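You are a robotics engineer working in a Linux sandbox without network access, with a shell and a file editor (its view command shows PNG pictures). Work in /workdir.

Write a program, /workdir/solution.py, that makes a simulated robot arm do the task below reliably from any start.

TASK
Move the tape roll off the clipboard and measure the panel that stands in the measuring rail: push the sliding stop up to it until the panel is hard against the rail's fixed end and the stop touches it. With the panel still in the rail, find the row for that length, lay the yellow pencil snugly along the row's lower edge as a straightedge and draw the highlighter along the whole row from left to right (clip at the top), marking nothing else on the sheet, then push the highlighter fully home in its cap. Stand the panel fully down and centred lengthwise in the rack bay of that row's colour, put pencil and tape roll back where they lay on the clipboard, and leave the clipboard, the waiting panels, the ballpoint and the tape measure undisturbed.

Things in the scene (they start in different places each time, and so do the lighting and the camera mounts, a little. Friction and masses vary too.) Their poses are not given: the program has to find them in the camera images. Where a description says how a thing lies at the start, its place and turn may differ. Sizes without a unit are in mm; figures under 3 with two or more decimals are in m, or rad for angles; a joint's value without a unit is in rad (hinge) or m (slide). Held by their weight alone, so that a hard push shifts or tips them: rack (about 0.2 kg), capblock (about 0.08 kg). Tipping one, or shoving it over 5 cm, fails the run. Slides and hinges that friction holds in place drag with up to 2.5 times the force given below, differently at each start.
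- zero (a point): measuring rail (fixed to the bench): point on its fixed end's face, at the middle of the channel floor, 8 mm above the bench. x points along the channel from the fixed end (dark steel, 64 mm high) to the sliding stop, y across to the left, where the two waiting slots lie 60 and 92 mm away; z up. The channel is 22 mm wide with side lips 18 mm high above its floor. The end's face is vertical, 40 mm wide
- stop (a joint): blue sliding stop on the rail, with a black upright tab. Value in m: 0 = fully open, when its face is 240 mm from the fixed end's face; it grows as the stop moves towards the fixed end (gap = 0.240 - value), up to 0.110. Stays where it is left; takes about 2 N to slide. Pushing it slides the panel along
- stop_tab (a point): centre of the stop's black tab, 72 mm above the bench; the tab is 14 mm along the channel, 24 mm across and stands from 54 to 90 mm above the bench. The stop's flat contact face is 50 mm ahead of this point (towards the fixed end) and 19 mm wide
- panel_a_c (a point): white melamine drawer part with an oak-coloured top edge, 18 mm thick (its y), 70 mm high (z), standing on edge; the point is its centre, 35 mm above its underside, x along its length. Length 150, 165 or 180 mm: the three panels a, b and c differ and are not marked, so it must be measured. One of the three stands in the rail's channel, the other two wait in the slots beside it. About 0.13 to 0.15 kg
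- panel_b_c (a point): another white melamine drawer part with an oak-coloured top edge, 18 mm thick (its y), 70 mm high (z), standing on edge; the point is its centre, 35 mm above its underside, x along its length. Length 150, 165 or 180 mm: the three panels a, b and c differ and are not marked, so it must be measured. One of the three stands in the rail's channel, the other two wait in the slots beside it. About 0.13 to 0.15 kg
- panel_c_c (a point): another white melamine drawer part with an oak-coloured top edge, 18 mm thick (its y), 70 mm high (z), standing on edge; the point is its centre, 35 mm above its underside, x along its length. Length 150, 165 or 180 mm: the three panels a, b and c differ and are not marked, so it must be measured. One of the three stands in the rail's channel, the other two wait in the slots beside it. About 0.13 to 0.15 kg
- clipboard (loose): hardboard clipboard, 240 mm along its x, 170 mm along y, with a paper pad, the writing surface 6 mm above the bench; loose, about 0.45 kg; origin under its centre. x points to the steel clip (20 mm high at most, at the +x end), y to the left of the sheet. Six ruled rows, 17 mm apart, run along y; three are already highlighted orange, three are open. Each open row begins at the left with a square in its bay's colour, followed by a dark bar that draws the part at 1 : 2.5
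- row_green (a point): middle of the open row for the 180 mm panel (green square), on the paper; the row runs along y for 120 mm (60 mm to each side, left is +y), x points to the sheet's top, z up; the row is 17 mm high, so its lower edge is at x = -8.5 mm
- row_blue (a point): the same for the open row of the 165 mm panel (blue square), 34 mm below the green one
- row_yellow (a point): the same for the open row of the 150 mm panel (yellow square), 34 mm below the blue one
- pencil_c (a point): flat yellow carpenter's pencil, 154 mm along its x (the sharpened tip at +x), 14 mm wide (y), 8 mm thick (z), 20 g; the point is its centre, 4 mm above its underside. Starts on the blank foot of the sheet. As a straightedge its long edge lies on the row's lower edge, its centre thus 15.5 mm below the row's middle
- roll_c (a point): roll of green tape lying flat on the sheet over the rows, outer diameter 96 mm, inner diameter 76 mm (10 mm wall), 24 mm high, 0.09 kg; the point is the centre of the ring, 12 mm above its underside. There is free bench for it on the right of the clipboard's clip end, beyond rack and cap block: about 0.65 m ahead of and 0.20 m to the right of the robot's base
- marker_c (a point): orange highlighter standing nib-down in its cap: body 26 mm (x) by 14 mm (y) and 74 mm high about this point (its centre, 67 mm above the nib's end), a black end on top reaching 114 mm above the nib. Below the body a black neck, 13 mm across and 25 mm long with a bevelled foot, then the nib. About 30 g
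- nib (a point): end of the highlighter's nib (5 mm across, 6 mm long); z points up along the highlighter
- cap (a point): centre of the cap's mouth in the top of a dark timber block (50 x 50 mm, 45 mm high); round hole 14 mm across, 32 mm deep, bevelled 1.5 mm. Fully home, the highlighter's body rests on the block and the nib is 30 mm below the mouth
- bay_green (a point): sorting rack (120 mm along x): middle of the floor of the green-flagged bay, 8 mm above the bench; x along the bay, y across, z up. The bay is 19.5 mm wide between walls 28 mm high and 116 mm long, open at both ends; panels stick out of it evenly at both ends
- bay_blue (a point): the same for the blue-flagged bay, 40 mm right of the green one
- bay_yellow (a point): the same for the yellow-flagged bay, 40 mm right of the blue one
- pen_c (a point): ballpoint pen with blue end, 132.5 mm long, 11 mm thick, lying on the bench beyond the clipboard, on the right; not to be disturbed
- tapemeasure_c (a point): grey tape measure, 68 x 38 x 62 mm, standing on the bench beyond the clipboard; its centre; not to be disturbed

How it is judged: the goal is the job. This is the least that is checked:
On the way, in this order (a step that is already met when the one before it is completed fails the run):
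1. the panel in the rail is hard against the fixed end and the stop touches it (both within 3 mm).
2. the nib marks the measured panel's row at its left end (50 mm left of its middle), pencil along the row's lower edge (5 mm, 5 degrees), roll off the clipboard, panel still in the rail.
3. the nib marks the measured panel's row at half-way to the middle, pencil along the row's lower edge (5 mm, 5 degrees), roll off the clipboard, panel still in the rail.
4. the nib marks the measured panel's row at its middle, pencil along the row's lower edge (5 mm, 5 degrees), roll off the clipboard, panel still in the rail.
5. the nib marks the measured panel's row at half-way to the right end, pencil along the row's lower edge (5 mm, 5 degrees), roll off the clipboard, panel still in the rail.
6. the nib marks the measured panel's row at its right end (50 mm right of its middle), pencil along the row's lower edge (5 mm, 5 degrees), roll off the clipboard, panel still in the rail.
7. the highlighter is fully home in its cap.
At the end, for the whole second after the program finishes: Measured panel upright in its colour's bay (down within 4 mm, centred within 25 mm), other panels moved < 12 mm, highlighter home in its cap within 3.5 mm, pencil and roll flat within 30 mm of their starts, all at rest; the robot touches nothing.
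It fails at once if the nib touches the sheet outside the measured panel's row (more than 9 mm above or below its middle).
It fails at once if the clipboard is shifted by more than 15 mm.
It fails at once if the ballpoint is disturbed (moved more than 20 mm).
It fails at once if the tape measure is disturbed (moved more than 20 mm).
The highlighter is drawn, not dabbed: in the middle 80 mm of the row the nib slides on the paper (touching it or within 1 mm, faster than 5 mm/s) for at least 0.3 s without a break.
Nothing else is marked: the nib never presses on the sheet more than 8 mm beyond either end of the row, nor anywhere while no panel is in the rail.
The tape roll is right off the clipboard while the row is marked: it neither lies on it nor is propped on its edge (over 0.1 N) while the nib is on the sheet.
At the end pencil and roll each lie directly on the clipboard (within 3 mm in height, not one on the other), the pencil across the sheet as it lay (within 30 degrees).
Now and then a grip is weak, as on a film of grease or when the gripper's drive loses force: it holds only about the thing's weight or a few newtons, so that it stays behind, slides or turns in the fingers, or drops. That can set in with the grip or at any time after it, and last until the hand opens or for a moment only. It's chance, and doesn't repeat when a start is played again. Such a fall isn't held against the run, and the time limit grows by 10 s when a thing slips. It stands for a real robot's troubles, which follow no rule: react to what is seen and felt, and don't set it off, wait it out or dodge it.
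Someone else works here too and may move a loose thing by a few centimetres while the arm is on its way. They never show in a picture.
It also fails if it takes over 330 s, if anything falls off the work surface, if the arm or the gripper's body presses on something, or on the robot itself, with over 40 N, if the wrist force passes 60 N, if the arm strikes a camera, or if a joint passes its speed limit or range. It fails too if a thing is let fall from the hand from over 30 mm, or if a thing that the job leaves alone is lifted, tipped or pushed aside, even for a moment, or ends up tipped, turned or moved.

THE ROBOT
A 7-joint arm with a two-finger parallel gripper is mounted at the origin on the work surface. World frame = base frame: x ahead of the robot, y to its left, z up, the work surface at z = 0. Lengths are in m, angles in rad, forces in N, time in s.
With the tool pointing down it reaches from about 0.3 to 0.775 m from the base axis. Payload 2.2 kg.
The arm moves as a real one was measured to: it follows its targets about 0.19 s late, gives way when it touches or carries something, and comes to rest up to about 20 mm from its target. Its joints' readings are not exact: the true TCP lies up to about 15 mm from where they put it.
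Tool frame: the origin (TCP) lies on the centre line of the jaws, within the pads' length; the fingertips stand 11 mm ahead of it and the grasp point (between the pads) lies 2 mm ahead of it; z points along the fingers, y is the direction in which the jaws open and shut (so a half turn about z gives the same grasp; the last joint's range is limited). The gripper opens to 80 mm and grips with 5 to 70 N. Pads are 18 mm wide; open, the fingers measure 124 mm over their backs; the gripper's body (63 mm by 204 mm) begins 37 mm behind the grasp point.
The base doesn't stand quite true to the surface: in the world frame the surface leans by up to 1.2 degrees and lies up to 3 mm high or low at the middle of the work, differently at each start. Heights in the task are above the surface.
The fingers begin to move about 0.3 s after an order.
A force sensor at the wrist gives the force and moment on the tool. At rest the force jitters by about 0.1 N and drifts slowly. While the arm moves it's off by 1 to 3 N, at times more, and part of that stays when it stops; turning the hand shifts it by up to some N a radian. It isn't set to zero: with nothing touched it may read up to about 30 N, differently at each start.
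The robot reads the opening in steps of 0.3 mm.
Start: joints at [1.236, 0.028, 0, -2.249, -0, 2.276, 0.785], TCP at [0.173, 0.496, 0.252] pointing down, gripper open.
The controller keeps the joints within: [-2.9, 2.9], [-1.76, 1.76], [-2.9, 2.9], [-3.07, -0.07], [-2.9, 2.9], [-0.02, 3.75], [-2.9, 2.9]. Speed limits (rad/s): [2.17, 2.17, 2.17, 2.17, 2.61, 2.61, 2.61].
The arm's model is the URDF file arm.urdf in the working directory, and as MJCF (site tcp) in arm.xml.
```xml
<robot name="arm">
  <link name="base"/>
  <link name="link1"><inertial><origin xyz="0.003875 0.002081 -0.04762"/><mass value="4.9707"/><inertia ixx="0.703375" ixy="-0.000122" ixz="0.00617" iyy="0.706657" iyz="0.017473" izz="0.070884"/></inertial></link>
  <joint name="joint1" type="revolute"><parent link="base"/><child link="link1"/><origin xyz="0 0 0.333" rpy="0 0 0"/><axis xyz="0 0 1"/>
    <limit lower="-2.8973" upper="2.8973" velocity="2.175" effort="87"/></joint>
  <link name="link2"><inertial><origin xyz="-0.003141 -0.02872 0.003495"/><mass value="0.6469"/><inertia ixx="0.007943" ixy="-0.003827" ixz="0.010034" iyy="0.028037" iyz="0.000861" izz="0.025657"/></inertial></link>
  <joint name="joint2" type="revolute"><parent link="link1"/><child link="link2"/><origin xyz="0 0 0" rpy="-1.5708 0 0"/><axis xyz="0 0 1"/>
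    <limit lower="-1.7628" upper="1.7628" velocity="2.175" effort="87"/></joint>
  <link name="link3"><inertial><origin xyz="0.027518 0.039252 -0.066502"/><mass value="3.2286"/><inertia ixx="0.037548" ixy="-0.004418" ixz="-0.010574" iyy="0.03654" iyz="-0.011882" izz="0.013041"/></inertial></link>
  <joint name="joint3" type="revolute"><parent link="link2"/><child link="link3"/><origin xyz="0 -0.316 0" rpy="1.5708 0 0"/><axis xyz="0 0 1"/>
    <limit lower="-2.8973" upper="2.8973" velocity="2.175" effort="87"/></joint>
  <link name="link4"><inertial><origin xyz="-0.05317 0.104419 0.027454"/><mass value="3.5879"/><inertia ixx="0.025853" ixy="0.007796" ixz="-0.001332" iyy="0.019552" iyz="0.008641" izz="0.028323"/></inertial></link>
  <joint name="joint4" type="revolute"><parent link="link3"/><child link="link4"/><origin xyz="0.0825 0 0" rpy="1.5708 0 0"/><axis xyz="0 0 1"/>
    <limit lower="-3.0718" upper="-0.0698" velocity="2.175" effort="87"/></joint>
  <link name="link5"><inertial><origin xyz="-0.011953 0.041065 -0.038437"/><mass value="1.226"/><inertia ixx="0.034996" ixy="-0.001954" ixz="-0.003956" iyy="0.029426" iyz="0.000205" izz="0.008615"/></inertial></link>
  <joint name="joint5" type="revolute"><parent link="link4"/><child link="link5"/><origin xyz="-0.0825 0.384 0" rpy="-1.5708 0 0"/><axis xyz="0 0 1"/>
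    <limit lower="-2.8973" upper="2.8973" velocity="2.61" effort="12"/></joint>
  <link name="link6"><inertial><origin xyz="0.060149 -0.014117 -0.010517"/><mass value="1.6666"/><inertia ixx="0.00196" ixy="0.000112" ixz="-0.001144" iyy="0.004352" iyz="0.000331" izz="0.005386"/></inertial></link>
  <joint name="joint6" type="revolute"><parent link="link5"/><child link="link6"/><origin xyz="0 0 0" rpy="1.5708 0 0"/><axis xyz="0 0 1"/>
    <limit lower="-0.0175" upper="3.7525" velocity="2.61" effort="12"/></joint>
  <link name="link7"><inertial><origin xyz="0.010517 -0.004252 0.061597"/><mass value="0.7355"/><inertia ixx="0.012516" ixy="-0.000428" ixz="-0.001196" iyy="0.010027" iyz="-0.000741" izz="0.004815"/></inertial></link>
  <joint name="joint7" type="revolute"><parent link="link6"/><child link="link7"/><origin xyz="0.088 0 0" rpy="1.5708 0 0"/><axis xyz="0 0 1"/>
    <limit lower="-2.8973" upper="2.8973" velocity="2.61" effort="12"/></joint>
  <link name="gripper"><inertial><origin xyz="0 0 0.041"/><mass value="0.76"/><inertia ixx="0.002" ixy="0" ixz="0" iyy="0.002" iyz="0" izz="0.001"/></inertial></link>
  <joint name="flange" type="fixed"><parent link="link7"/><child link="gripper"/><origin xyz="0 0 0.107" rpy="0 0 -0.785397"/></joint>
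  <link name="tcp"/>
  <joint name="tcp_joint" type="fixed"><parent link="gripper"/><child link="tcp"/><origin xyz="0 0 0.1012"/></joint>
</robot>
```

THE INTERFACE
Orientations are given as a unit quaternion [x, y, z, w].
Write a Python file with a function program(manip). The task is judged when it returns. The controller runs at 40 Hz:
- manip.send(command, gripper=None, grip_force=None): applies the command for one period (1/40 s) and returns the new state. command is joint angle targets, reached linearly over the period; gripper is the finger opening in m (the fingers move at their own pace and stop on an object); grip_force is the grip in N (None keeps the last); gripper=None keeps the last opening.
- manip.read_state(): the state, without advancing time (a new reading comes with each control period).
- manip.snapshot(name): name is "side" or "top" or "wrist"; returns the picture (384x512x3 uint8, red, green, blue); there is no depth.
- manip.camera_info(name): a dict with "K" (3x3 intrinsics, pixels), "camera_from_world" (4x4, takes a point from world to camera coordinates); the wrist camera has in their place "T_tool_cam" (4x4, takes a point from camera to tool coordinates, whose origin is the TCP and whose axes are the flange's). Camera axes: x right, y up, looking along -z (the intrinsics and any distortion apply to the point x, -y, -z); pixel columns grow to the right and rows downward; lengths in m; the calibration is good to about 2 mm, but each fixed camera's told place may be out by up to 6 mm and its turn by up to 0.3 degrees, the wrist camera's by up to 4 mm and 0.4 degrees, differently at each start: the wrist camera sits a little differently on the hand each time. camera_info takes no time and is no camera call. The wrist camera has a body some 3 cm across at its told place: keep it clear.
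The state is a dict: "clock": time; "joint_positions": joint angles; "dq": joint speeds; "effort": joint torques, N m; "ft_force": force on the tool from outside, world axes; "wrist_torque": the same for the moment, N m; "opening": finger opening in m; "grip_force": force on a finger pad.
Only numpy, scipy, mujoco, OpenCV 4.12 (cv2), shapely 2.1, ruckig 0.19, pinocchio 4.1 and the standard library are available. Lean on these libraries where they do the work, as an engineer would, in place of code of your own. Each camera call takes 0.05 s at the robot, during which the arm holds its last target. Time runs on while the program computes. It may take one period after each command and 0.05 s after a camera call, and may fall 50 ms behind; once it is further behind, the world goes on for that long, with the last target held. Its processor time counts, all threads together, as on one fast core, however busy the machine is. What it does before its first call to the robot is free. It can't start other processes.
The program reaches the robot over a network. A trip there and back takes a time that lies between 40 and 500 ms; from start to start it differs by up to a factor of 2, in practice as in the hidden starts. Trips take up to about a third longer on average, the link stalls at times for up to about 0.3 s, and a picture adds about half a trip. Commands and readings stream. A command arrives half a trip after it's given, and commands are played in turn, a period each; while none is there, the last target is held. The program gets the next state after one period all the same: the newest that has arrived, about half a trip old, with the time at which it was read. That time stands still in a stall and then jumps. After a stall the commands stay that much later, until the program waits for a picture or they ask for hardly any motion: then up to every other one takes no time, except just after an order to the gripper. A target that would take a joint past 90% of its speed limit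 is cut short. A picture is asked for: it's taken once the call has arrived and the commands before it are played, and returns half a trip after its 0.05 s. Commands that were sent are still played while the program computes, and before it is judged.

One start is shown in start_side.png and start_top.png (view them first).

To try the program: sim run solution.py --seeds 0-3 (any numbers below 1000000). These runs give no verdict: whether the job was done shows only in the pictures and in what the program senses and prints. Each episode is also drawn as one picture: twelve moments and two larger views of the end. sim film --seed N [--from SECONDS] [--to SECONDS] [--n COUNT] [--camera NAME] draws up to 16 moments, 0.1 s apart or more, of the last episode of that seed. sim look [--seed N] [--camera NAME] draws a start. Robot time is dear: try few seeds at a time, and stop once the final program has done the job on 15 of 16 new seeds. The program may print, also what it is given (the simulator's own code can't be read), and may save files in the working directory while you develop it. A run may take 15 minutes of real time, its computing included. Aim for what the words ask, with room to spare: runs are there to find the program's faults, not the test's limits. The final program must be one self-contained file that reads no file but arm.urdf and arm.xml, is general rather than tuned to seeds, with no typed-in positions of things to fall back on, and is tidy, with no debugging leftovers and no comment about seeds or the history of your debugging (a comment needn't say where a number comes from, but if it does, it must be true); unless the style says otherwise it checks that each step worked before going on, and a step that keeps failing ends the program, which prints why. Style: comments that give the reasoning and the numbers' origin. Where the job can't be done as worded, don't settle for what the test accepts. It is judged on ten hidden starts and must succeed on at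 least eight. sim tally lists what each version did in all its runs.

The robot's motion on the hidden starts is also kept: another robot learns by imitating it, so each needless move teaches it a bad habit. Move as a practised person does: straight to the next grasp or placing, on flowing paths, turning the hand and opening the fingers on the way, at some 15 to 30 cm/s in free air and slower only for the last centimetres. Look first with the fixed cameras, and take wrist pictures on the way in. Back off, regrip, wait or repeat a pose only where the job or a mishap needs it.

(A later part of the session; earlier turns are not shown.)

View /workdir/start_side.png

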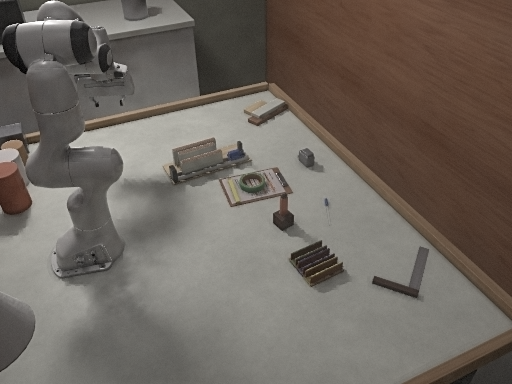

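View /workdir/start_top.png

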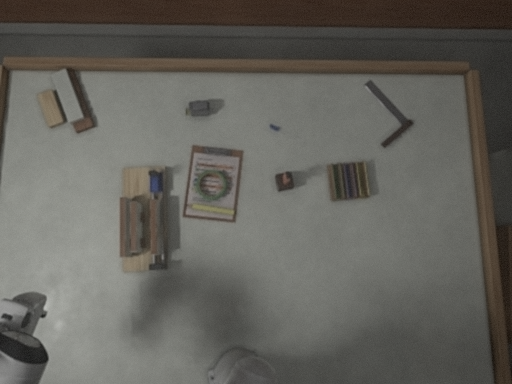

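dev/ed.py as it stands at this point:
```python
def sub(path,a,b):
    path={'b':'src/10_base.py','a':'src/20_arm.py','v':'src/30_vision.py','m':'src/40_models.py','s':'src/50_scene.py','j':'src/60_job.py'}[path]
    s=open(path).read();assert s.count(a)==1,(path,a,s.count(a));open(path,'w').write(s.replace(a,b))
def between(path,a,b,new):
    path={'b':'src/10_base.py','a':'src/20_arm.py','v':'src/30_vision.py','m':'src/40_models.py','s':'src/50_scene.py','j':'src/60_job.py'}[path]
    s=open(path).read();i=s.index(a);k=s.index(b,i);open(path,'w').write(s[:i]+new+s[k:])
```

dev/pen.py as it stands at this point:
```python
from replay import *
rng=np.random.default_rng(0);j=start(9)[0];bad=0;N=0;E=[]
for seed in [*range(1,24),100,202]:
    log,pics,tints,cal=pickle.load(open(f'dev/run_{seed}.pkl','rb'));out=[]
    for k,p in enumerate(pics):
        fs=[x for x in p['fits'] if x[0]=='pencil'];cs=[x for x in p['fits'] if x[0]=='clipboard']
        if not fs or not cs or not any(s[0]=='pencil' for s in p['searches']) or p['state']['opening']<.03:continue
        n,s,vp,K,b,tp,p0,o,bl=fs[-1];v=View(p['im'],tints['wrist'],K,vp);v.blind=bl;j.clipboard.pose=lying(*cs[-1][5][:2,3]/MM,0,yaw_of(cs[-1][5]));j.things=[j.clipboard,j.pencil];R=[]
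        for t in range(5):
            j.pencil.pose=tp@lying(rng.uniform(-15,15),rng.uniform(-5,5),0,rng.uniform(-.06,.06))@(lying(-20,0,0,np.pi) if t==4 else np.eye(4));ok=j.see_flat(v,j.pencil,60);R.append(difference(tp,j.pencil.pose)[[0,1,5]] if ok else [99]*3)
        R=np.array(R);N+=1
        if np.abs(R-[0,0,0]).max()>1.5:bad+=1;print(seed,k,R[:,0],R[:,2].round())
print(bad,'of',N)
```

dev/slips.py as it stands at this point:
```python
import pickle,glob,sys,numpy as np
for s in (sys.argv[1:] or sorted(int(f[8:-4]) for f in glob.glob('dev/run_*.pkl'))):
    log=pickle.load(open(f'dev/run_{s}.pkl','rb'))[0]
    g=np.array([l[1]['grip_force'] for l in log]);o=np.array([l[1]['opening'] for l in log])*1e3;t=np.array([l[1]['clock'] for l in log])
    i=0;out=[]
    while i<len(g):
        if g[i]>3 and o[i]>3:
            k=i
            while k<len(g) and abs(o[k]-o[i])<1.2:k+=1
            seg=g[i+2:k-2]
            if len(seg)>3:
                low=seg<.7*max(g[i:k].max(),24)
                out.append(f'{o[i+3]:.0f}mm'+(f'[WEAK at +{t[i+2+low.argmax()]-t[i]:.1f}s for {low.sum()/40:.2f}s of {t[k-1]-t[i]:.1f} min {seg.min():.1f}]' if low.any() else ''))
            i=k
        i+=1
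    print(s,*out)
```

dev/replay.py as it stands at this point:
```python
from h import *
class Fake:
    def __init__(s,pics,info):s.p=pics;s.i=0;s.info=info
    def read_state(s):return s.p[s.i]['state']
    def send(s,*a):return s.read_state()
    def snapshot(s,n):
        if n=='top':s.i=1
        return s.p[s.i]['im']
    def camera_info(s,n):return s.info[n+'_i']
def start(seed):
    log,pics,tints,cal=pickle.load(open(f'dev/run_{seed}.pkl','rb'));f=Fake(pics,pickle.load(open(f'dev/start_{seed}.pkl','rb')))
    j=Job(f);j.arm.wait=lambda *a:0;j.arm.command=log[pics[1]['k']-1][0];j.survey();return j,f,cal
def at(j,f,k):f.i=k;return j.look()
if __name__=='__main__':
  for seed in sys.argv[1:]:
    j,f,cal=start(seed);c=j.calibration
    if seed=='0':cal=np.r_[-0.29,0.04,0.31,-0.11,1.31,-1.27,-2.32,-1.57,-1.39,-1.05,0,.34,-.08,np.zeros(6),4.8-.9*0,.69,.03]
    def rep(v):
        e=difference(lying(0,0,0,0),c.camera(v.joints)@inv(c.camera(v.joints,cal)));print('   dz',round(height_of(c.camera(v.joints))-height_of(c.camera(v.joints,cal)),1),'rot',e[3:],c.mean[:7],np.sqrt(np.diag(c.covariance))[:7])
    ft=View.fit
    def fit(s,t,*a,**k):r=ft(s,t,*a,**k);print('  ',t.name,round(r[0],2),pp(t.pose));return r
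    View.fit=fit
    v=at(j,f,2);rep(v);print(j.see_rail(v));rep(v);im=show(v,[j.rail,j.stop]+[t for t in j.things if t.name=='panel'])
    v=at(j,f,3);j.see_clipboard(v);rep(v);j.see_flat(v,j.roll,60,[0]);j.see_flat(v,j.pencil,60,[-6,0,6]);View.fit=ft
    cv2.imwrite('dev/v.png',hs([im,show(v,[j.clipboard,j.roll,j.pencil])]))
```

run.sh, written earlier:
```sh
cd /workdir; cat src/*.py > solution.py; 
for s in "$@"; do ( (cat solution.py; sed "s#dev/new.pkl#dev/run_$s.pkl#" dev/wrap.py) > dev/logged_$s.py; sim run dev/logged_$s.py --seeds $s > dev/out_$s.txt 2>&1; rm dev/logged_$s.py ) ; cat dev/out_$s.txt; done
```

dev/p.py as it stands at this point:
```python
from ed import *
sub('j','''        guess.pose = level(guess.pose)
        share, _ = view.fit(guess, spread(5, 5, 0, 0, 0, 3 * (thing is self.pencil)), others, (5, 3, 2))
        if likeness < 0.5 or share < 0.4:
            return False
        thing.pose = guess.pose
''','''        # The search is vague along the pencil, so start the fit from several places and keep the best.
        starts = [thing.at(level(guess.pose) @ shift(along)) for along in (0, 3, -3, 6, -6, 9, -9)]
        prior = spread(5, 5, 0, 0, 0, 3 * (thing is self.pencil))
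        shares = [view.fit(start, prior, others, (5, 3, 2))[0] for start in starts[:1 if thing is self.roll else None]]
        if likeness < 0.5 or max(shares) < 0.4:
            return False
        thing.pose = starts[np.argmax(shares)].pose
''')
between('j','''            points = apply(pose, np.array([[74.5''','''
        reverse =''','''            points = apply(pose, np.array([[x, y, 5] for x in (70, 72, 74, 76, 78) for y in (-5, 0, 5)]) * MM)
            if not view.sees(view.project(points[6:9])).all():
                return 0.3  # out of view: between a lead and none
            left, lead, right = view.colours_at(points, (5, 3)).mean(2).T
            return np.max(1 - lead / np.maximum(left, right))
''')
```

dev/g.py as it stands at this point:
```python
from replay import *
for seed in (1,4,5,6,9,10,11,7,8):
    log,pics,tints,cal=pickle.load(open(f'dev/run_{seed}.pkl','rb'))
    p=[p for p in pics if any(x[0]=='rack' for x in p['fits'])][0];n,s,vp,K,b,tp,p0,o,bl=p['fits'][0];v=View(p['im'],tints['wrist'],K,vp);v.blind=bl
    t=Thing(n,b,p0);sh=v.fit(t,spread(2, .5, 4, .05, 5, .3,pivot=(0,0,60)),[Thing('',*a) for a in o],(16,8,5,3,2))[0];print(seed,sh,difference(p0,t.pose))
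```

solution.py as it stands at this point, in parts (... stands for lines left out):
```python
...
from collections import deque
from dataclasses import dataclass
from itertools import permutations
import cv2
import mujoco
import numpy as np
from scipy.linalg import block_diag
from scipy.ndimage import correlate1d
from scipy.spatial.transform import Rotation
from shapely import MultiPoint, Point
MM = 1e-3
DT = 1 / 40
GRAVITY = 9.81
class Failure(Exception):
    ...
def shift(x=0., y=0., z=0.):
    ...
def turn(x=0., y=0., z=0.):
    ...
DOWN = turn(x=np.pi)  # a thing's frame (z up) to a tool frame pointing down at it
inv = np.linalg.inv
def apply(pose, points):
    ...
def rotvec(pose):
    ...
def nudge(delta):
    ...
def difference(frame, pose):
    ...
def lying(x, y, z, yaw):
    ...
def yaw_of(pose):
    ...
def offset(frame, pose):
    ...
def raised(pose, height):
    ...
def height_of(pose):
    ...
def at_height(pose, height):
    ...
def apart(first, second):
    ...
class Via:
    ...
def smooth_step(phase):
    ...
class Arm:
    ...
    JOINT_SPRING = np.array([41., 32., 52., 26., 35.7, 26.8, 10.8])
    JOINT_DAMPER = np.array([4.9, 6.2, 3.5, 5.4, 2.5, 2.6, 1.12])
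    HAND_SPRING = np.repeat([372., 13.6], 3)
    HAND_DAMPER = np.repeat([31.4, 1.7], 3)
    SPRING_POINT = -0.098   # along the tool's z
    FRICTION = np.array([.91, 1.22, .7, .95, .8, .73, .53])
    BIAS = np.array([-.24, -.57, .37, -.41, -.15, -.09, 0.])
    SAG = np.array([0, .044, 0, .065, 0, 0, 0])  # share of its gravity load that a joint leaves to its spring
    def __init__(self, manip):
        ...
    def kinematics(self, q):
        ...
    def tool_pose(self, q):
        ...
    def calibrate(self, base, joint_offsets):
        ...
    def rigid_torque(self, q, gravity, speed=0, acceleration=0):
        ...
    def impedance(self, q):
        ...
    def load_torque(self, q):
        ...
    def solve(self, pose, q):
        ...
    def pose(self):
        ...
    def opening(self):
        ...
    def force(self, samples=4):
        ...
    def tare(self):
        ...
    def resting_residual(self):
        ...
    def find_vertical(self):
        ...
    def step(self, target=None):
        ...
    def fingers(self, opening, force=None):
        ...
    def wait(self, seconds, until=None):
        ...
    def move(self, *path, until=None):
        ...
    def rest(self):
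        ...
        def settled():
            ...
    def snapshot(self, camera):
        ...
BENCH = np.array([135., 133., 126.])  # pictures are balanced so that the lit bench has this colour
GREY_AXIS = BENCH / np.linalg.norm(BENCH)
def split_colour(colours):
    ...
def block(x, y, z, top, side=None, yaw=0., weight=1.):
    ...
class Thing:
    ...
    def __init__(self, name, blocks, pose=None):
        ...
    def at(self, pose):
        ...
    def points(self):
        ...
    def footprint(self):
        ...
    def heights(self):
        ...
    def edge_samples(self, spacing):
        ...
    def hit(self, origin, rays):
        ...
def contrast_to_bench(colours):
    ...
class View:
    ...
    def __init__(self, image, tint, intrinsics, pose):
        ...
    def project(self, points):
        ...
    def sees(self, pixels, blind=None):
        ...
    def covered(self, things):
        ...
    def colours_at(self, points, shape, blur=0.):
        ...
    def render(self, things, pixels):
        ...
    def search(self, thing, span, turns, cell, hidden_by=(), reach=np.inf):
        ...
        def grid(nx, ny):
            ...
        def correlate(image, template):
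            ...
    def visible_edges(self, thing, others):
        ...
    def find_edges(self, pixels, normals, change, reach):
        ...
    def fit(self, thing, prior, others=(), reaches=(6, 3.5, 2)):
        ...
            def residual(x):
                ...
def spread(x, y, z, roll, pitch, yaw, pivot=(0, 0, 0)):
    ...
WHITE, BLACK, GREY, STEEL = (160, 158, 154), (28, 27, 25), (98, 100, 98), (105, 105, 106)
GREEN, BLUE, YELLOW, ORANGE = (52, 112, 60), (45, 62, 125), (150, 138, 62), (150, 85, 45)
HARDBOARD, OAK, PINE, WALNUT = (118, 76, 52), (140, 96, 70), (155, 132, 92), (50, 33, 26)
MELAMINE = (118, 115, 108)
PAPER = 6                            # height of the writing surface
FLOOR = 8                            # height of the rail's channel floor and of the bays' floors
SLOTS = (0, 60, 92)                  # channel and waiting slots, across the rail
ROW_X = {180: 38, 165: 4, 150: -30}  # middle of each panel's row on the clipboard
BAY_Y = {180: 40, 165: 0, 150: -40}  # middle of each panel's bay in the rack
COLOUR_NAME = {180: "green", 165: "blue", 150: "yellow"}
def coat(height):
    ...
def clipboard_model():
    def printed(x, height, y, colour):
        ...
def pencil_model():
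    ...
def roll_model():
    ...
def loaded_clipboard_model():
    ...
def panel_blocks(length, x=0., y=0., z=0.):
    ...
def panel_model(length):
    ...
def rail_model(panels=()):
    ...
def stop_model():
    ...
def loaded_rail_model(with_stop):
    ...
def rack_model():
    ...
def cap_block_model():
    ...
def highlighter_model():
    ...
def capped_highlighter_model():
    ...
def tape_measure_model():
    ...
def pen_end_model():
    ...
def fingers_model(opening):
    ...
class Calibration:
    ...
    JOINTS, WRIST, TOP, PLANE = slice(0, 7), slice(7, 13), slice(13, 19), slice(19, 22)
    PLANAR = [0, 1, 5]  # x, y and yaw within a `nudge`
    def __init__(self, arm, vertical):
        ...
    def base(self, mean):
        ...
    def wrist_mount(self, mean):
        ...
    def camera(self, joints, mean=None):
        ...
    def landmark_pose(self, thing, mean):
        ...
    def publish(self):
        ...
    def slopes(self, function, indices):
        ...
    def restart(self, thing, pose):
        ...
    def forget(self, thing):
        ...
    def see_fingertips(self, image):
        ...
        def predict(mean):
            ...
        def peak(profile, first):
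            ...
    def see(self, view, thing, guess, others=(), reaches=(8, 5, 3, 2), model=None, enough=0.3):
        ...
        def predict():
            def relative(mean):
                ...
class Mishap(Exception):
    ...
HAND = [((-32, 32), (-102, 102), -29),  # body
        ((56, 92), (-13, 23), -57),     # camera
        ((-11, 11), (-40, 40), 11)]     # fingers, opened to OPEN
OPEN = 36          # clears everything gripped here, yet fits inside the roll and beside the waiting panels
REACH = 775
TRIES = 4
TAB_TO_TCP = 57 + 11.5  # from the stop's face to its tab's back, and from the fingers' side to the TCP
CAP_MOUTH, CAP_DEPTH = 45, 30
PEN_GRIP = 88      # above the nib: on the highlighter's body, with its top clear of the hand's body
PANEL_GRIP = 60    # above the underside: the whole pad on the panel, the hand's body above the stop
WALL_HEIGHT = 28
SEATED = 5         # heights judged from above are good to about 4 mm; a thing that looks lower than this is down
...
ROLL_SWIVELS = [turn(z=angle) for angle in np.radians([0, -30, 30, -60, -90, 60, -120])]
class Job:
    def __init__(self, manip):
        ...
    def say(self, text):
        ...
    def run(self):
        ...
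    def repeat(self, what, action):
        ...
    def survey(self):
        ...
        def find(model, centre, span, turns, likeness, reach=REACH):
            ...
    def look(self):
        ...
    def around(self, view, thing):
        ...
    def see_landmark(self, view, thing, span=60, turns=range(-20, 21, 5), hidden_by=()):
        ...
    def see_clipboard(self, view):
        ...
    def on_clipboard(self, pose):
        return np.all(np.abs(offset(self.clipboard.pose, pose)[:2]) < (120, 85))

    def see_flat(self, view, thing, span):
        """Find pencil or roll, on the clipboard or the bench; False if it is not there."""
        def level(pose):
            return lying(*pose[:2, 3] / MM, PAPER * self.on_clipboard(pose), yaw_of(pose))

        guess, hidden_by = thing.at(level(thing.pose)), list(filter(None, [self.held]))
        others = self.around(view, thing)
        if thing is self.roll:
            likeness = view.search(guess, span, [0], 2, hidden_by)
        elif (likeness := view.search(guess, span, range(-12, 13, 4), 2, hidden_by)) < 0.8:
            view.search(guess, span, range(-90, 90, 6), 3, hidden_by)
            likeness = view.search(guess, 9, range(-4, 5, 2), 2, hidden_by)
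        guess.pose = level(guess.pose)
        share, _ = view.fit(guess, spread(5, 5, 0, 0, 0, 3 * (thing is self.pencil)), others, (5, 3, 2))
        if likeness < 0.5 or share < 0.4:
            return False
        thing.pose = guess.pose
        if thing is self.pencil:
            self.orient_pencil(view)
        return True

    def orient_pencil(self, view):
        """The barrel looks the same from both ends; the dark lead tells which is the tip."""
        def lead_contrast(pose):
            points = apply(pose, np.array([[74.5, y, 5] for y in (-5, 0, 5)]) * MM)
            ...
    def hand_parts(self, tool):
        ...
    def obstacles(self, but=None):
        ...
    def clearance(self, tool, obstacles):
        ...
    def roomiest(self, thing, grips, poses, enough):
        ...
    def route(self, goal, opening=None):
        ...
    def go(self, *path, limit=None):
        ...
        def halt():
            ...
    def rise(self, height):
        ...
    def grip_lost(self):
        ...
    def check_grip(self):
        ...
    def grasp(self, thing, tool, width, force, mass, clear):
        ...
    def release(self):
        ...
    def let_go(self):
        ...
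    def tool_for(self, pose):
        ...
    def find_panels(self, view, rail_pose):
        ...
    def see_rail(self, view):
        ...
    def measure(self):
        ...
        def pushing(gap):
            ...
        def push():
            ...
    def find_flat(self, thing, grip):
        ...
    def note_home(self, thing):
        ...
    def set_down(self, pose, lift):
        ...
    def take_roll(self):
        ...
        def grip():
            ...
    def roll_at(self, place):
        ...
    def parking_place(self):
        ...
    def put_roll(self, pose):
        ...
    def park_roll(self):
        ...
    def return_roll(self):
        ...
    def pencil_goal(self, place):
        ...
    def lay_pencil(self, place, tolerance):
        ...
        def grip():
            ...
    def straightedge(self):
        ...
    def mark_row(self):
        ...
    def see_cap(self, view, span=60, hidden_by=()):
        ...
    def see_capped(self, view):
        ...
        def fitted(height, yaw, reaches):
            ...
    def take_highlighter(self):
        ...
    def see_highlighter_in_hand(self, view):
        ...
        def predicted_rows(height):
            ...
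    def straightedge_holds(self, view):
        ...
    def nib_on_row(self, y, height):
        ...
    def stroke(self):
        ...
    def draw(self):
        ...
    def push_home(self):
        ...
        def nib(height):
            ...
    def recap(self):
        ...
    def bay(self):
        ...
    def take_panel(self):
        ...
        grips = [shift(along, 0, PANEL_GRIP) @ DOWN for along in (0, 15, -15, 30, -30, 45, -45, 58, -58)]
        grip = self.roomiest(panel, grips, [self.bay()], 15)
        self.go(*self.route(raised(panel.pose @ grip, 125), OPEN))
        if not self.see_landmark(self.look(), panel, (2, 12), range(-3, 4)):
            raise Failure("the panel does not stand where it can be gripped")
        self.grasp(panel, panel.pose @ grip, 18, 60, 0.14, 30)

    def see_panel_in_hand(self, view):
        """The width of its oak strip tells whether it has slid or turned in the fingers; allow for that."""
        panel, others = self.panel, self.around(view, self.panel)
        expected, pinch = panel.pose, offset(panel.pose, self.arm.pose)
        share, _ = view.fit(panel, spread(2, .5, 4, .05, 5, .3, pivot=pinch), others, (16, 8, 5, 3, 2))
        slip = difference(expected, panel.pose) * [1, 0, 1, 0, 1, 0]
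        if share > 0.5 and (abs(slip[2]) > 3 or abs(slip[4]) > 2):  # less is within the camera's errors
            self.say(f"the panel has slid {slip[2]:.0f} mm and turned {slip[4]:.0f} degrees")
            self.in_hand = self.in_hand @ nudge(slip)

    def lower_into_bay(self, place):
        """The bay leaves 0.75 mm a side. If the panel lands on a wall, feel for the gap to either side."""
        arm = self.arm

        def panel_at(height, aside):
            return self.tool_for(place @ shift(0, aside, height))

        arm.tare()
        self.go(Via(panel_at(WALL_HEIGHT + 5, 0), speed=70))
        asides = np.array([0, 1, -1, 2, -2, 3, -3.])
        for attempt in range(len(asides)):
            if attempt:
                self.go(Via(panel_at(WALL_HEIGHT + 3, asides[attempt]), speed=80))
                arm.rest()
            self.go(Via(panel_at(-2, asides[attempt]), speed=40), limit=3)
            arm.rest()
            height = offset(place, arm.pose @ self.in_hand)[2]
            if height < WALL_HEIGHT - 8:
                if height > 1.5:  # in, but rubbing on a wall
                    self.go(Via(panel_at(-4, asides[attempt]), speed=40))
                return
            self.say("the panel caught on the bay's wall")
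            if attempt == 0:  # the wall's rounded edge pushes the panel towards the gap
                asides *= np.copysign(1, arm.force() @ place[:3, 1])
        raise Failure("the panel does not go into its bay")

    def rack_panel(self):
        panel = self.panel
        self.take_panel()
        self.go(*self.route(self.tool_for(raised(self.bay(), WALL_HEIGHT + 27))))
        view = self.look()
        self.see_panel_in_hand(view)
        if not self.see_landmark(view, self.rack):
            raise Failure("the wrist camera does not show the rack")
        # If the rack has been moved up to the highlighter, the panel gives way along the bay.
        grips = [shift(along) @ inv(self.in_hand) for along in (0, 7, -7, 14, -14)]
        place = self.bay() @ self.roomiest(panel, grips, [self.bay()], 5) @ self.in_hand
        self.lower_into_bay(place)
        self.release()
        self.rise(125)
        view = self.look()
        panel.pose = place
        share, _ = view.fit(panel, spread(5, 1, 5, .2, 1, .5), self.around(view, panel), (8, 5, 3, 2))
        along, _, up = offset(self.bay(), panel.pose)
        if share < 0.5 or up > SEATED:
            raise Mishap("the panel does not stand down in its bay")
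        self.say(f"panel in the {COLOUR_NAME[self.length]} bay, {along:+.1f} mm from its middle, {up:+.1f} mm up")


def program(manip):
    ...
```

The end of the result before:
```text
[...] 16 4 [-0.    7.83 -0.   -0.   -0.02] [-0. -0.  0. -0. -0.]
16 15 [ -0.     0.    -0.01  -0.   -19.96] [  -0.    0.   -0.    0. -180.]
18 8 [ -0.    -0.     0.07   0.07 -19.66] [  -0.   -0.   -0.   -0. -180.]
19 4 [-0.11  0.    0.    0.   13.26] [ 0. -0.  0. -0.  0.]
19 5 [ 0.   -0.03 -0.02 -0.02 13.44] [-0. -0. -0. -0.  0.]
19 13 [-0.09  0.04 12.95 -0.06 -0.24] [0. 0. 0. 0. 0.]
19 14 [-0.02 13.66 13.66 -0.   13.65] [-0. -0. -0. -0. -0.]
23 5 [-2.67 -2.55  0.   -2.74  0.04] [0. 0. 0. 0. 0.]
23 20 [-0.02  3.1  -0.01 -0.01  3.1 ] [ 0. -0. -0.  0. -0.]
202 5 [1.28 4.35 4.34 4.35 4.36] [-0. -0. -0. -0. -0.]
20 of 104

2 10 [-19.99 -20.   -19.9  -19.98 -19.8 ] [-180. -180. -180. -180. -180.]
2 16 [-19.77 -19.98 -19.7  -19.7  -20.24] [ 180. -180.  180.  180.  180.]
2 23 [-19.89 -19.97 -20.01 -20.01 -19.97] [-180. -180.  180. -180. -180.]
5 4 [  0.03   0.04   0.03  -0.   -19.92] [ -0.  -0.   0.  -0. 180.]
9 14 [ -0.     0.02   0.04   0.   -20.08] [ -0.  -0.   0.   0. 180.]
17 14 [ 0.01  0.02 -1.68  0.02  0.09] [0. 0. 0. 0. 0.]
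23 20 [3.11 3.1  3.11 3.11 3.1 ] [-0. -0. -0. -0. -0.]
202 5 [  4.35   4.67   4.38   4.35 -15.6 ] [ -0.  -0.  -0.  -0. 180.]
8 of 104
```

```bash
cd /workdir && cat > dev/p.py <<'E'
from ed import *
between('j','''        guess, hidden_by = thing.at(level''','''        if likeness < 0.5 or max''','''        guess, hidden_by = thing.at(level(thing.pose)), list(filter(None, [self.held]))
        if thing is self.roll:
            likeness = view.search(guess, span, [0], 2, hidden_by)
            shifts, prior = [0], spread(5, 5, 0, 0, 0, 0)
        else:
            likeness = view.search(guess, span, range(-12, 13, 4), 2, hidden_by)
            if likeness < 0.8:  # it may have turned in a fall
                view.search(guess, span, range(-90, 90, 6), 3, hidden_by)
                likeness = view.search(guess, 9, range(-4, 5, 2), 2, hidden_by)
            # The search is vague along the pencil, so the fit starts from several places.
            shifts, prior = [0, 3, -3, 6, -6, 9, -9], spread(5, 5, 0, 0, 0, 3)
        others = self.around(view, thing)
        starts = [thing.at(level(guess.pose) @ shift(along)) for along in shifts]
        shares = [view.fit(start, prior, others, (5, 3, 2))[0] for start in starts]
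''')
E
python3 dev/p.py; python3 dev/pen.py | tail -1; cat src/*.py > solution.py; awk 'length>120' solution.py; md5sum solution.py; sim run solution.py --seeds 300-303 | tee dev/final_a.txt
```

```text
8 of 104
0216b0991831dbc63d3a3d2cbe513e78  solution.py
seed 300: ran (75.15 s, 2.08 s of it while the program computed)
  peaks (forces smoothed over 0.04 s; joint_speed as a share of its limit): {'wrist_N': 13.35, 'joint_speed': 0.66}; upsets: ['rack was moved 15 mm at 28.8 s']
  printed:
      9.4 s  stop home with 12 N at 165.4 mm: 165 mm panel, blue
     18.0 s  tape roll lies on the bench, 0.6 mm from its place
     24.8 s  pencil lies +0.0 mm across, +0.2 mm along, +0.0 degrees from its place
     36.7 s  stroke pressed with 1.0 to 2.3 N, ending +0.4 mm short
     42.8 s  highlighter home, seen +1.2 mm up
     58.3 s  panel in the blue bay, -1.1 mm from its middle, -1.7 mm up
     66.4 s  pencil lies -0.1 mm across, -0.1 mm along, +0.1 degrees from its place
     73.7 s  tape roll lies on the clipboard, 1.0 mm from its place
     73.7 s  done
seed 301: ran (74.09 s, 2.27 s of it while the program computed)
  peaks (forces smoothed over 0.04 s; joint_speed as a share of its limit): {'wrist_N': 15.07, 'joint_speed': 0.65}; upsets: ['rack was moved 23 mm at 14.5 s']
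  printed:
      8.5 s  stop home with 14 N at 181.6 mm: 180 mm panel, green
     17.6 s  tape roll lies on the bench, 2.6 mm from its place
     24.7 s  pencil lies -0.1 mm across, +0.2 mm along, -0.1 degrees from its place
     36.7 s  stroke pressed with 3.7 to 3.1 N, ending +1.7 mm short
     42.6 s  highlighter home, seen -0.1 mm up
     51.1 s  the panel has slid -5 mm and turned -0 degrees
     55.8 s  panel in the green bay, -3.0 mm from its middle, -4.3 mm up
     63.7 s  pencil lies -0.3 mm across, +0.4 mm along, -0.0 degrees from its place
     72.6 s  tape roll lies on the clipboard, 0.9 mm from its place
     72.6 s  done
seed 302: ran (65.29 s, 1.63 s of it while the program computed)
  peaks (forces smoothed over 0.04 s; joint_speed as a share of its limit): {'wrist_N': 14.01, 'joint_speed': 0.66}; upsets: ['rack was moved 35 mm at 14.8 s']
  printed:
      9.2 s  stop home with 13 N at 150.8 mm: 150 mm panel, yellow
     17.7 s  tape roll lies on the bench, 0.4 mm from its place
     24.0 s  pencil lies -0.2 mm across, -0.2 mm along, -0.0 degrees from its place
     35.4 s  stroke pressed with 1.2 to 2.1 N, ending +0.7 mm short
     41.2 s  highlighter home, seen -0.6 mm up
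     51.8 s  the panel has slid 14 mm and turned 8 degrees
     53.7 s  the panel caught on the bay's wall
     56.4 s  the panel caught on the bay's wall
     57.5 s  the panel caught on the bay's wall
     60.0 s  the panel caught on the bay's wall
     61.2 s  the panel caught on the bay's wall
     62.8 s  the panel caught on the bay's wall
     63.9 s  the panel caught on the bay's wall
     63.9 s  giving up: the panel does not go into its bay
seed 303: ran (79.87 s, 2.12 s of it while the program computed)
  peaks (forces smoothed over 0.04 s; joint_speed as a share of its limit): {'wrist_N': 14.12, 'joint_speed': 0.61}
  printed:
     10.1 s  stop home with 13 N at 150.3 mm: 150 mm panel, yellow
     20.5 s  tape roll lies on the bench, 2.4 mm from its place
     28.1 s  pencil lies -0.1 mm across, +0.3 mm along, -0.1 degrees from its place
     39.8 s  stroke pressed with 1.5 to 2.2 N, ending +0.5 mm short
     45.9 s  highlighter home, seen +1.3 mm up
     60.0 s  panel in the yellow bay, -1.3 mm from its middle, -2.3 mm up
     68.2 s  pencil lies -0.0 mm across, -0.1 mm along, -0.0 degrees from its place
     78.3 s  tape roll lies on the clipboard, 1.1 mm from its place
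     78.3 s  done
seed 300 drawn, picture: /workdir/pics/film_75_300.png
seed 301 drawn, picture: /workdir/pics/film_75_301.png
seed 302 drawn, picture: /workdir/pics/film_75_302.png
seed 303 drawn, picture: /workdir/pics/film_75_303.png
4 run
```

```bash
cd /workdir && sim film --seed 302 --from 46.5 --to 58 --n 16 --camera wrist; sim film --seed 302 --from 46.5 --to 58 --n 9 --camera side
```

```text
picture: /workdir/pics/part_5_302.png
picture: /workdir/pics/part_6_302.png
```

View /workdir/pics/part_5_302.png

View /workdir/pics/part_6_302.png

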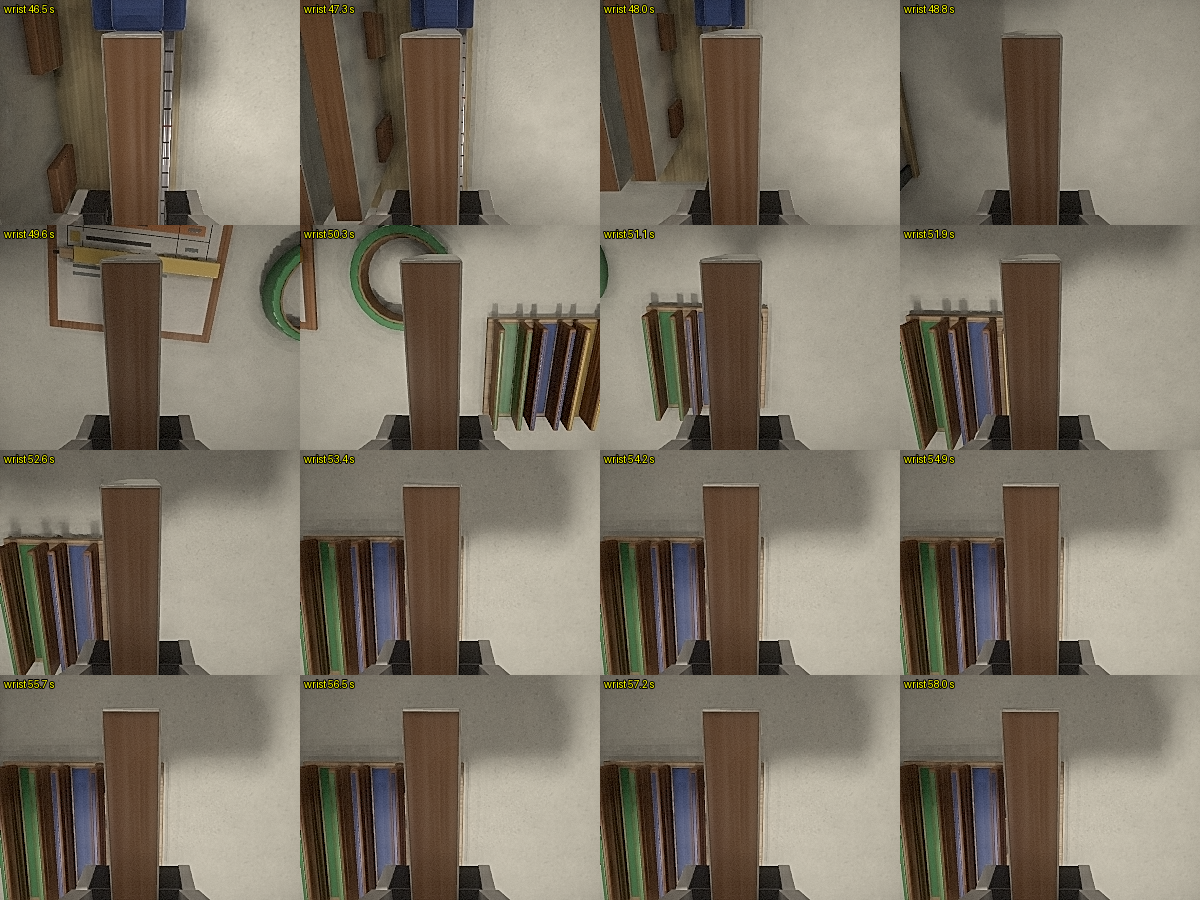

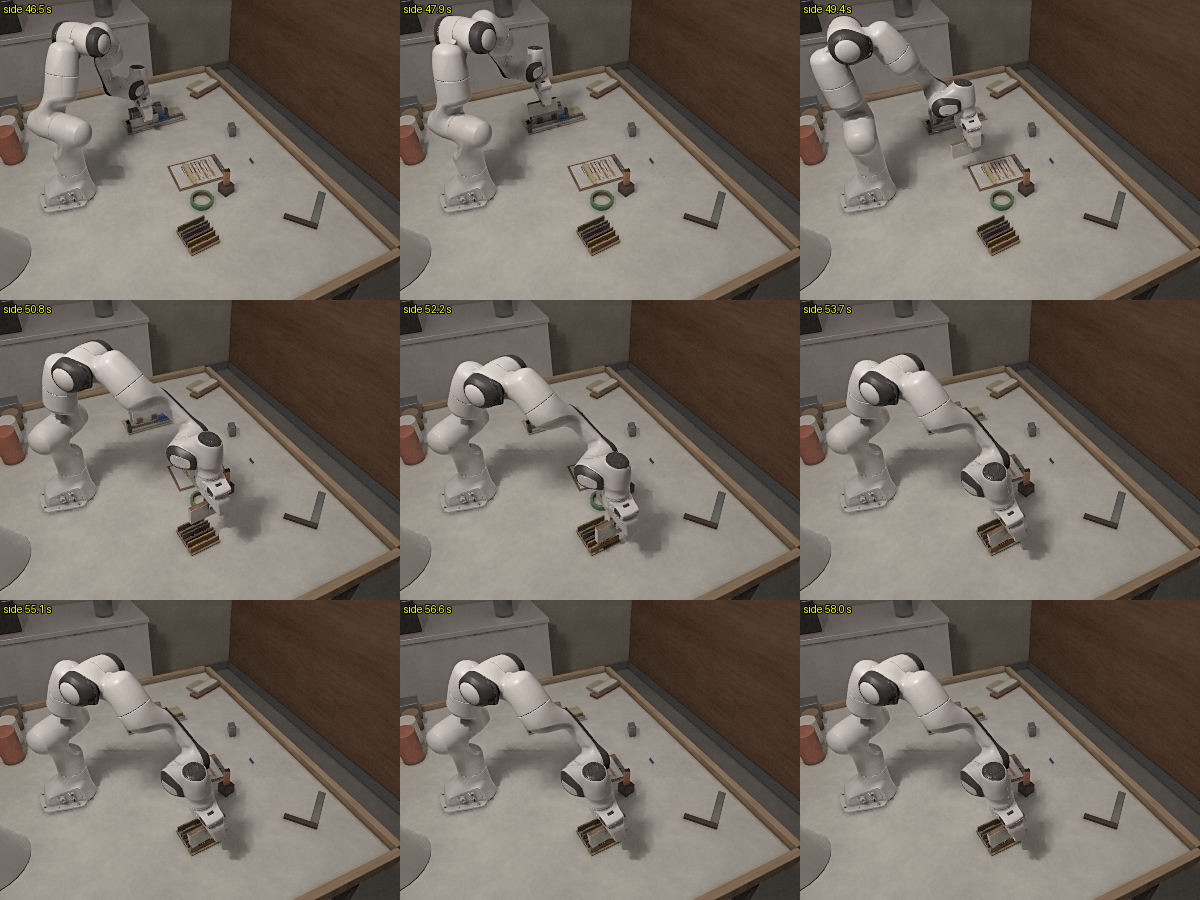

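```bash
cd /workdir && cat > dev/p.py <<'E'
from ed import *
between('j','    def see_panel_in_hand','    def lower_into_bay','''    def see_panel_in_hand(self, view):
        """The width of its oak strip tells whether it has slid or turned in the fingers; allow for that."""
        others, gripped = self.around(view, self.panel), self.arm.pose @ self.in_hand
        pinch = offset(gripped, self.arm.pose)

        def fitted(slide, swing):
            guess = self.panel.at(gripped @ shift(*pinch) @ turn(y=np.radians(swing)) @ shift(*-pinch) @ shift(z=slide))
            share, _ = view.fit(guess, spread(2, .5, 2, .05, 2, .3, pivot=pinch), others, (5, 3, 2))
            return share, difference(gripped, guess.pose) * [1, 0, 1, 0, 1, 0]

        # The rack behind it has edges of its own, so a slip must fit clearly better than none.
        unslipped, slip = fitted(0, 0)
        if unslipped < 0.7:
            share, other = max((fitted(slide, swing) for slide in (0, -5, -10, -15) for swing in range(-15, 16, 5)),
                               key=lambda fit: fit[0])
            slip = other if share > max(0.75, unslipped + 0.25) else np.zeros(6)
        if abs(slip[2]) > 3.5 or abs(slip[4]) > 2.5:  # less is within the camera's errors
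            self.say(f"the panel has slid {slip[2]:.0f} mm and turned {slip[4]:.0f} degrees")
            self.in_hand = self.in_hand @ nudge(slip)

''')
sub('j','''        self.see_panel_in_hand(view)
        if not self.see_landmark(view, self.rack):
            raise Failure("the wrist camera does not show the rack")
''','''        if not self.see_landmark(view, self.rack):
            raise Failure("the wrist camera does not show the rack")
        self.see_panel_in_hand(view)
''')
E
python3 dev/p.py; bash dev/run.sh 302 301 | grep -v "drawn\|^1 run"; python3 dev/slips.py 302 301
cat > dev/pan.py <<'E'
from replay import *
j=start(9)[0];j.say=lambda *a:0
for seed in [*range(1,24),100,301,302]:
    log,pics,tints,cal=pickle.load(open(f'dev/run_{seed}.pkl','rb'))
    ps=[p for p in pics if any(x[0]=='rack' for x in p['fits'])]
    if not ps:continue
    p=ps[0];n,s,vp,K,b,tp,p0,o,bl=[x for x in p['fits'] if x[0]=='panel'][0];v=View(p['im'],tints['wrist'],K,vp);v.blind=bl
    j.rack.pose=[x for x in p['fits'] if x[0]=='rack'][0][5];j.held=j.panel=Thing(n,b,p0);j.things=[j.rack,j.panel];tool=p0@shift(z=60)@DOWN
    Arm.pose=property(lambda s:tool);out=[];ft=View.fit;S=[]
    def fit(s,*a):r=ft(s,*a);S.append((round(float(r[0]),2),difference(p0,a[0].pose)[[2,4]].round(1)));return r
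    for sl,sw in ((0,0),(7,0),(12,0),(3,8),(0,-12)):
        View.fit=fit if (sl,sw)==(0,0) else ft
        j.in_hand=inv(tool)@p0@inv(shift(z=60)@turn(y=np.radians(sw))@shift(z=-60-sl));j.see_panel_in_hand(v);out.append(difference(p0,tool@j.in_hand)[[2,4]].round(1))
    print(seed,*S[0],'|',*out)
E
python3 dev/pan.py
```

```text
seed 302: ran (72.68 s, 2.32 s of it while the program computed)
  peaks (forces smoothed over 0.04 s; joint_speed as a share of its limit): {'wrist_N': 13.94, 'joint_speed': 0.66}; upsets: ['rack was moved 35 mm at 14.8 s']
  printed:
      9.1 s  stop home with 13 N at 150.7 mm: 150 mm panel, yellow
     17.6 s  tape roll lies on the bench, 0.3 mm from its place
     24.0 s  pencil lies -0.1 mm across, -0.2 mm along, -0.0 degrees from its place
     35.4 s  stroke pressed with 1.4 to 2.4 N, ending +0.8 mm short
     41.1 s  highlighter home, seen -0.8 mm up
     56.9 s  panel in the yellow bay, -0.5 mm from its middle, -0.4 mm up
     63.9 s  pencil lies -0.6 mm across, -0.3 mm along, -0.0 degrees from its place
     71.1 s  tape roll lies on the clipboard, 0.4 mm from its place
     71.1 s  done
    cal [0.0, 0.39, 0.27, 0.15, 1.14, -1.03, -2.62, 0.45, -1.89, -2.63, 0.28, -0.11, -0.21, 1.37, 0.05, -0.91]
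seed 301: ran (89.93 s, 2.67 s of it while the program computed)
  peaks (forces smoothed over 0.04 s; joint_speed as a share of its limit): {'wrist_N': 15.03, 'joint_speed': 0.65}; upsets: ['rack was moved 23 mm at 14.4 s']
  printed:
      8.4 s  stop home with 14 N at 181.6 mm: 180 mm panel, green
     17.4 s  tape roll lies on the bench, 2.7 mm from its place
     24.5 s  pencil lies -0.2 mm across, +0.0 mm along, -0.1 degrees from its place
     36.5 s  stroke pressed with 1.6 to 0.8 N, ending -0.4 mm short
     36.5 s  the highlighter was pushed 3 mm up in the fingers
     42.4 s  highlighter home, seen -1.6 mm up
     42.4 s  marking the row: the nib did not bear on the paper all the way
     52.3 s  stroke pressed with 1.1 to 2.4 N, ending +1.2 mm short
     58.2 s  highlighter home, seen -2.1 mm up
     71.5 s  panel in the green bay, -2.7 mm from its middle, -3.2 mm up
     79.5 s  pencil lies -0.1 mm across, +0.5 mm along, +0.1 degrees from its place
     88.3 s  tape roll lies on the clipboard, 1.5 mm from its place
     88.3 s  done
    cal [-0.03, 0.13, 0.15, 0.02, 1.03, -1.22, -2.3, 1.32, 0.04, -3.12, 0.18, -0.08, -0.1, 0.24, -0.16, 1.05]
302 10mm 14mm 14mm 18mm 14mm 10mm
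301 9mm[WEAK at +3.2s for 0.03s of 3.2 min 5.5] 14mm 14mm[WEAK at +3.3s for 0.57s of 11.4 min 1.9] 14mm 18mm 14mm 9mm
1 1.0 [-0.5 -0.1] | [ 0. -0.] [0.5 0.9] [0.5 0.9] [-0.5 -0.2] [4.2 6.8]
2 1.0 [1.  0.2] | [ 0. -0.] [1.9 0.9] [3.8 2.8] [ 0.1 -1.1] [4.3 4.2]
3 1.0 [1.1 0.1] | [0. 0.] [1.9 0.8] [12.  0.] [1.1 0. ] [4.8 5. ]
4 0.87 [2.3 0.6] | [ 0. -0.] [2.8 0.5] [ 2.  -0.3] [ 1.1 -1.3] [6.  7.2]
5 0.96 [0.  0.3] | [ 0. -0.] [1.7 1.9] [1.8 2. ] [-1.4 -3.6] [4.5 6.6]
6 0.94 [0.1 0.1] | [0. 0.] [1.5 1.4] [2.8 2.7] [-1.5 -2.5] [4.3 5. ]
7 1.0 [-0.1  0.1] | [-0. -0.] [0.7 0.9] [ 8.3 -1. ] [ 3.6 -8. ] [4.7 7.6]
8 1.0 [ 2.6 -0.5] | [0. 0.] [7. 0.] [3.8 0.8] [ 2.5 -0.6] [ 2.  -1.1]
9 0.94 [-0.2  0.2] | [ 0. -0.] [1.1 1.7] [2.1 3.5] [-1.2 -1.1] [3.  4.5]
10 1.0 [1.4 1.2] | [-0.  0.] [2.4 2. ] [2.4 2.1] [ 0.3 -1. ] [5.4 7.5]
11 0.65 [0.1 0. ] | [ 0. -0.] [4.7 3.2] [12. -0.] [ 3.6 -8. ] [ 1.3 12. ]
12 0.87 [ 0.4 -0.2] | [-0.  0.] [1.4 0.8] [2.2 1.7] [-1.9 -6.1] [3.1 3. ]
13 1.0 [-0.  -0.3] | [-0.  0.] [0.8 0.5] [3.  2.7] [-0.7 -1.3] [3.2 4. ]
14 1.0 [-0.1 -0.1] | [0. 0.] [0.8 0.8] [3.1 3. ] [-1.6 -2.5] [2.5 3. ]
15 1.0 [ 0.1 -0.1] | [0. 0.] [3.1 2.5] [1.6 1.4] [ 0.1 -0.2] [4.3 6. ]
16 1.0 [ 0.8 -0.1] | [0. 0.] [1.6 0.6] [3.4 2.4] [-0.4 -2. ] [5.6 7.7]
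17 1.0 [0.6 0.2] | [ 0. -0.] [1.6 1.2] [1.6 1.2] [-2.  -5.4] [ 0.2 -0.3]
18 0.94 [0.2 0.2] | [0. 0.] [3.2 2.9] [12.  0.] [-2.9 -3.2] [5.4 6.7]
19 1.0 [ 0.4 -0.1] | [-0. -0.] [1.5 1. ] [1.5 1. ] [ 0.4 -0.2] [4.8 6.3]
20 0.94 [ 0.7 -0.6] | [ 0. -0.] [1.9 0.7] [12.3 -2.7] [-0.9 -3.7] [ 1.  -0.2]
21 1.0 [ 0.3 -0.1] | [-0. -0.] [1.2 0.7] [3.3 2.8] [-0.7 -1.6] [4.  4.8]
22 1.0 [-0.1 -0.4] | [0. 0.] [0.9 0.7] [ 6.8 -0.6] [ 3.6 -8. ] [3.4 4.1]
23 1.0 [ 1.4 -0.5] | [0. 0.] [7. 0.] [10.9  3.2] [2.  0.2] [5.4 5.5]
100 0.94 [ 0.2 -0. ] | [0. 0.] [2.2 1.7] [1.9 1.4] [-0.9 -2.8] [1.6 1.4]
301 1.0 [ 0.4 -0.5] | [0. 0.] [1.4 0.4] [1.4 0.5] [ 0.5 -0.4] [4.1 4.5]
302 0.47 [ 1.7 -0.8] | [0. 0.] [ 6.9 -3.2] [12.  0.] [ 3.6 -8. ] [ 1.3 12. ]
```

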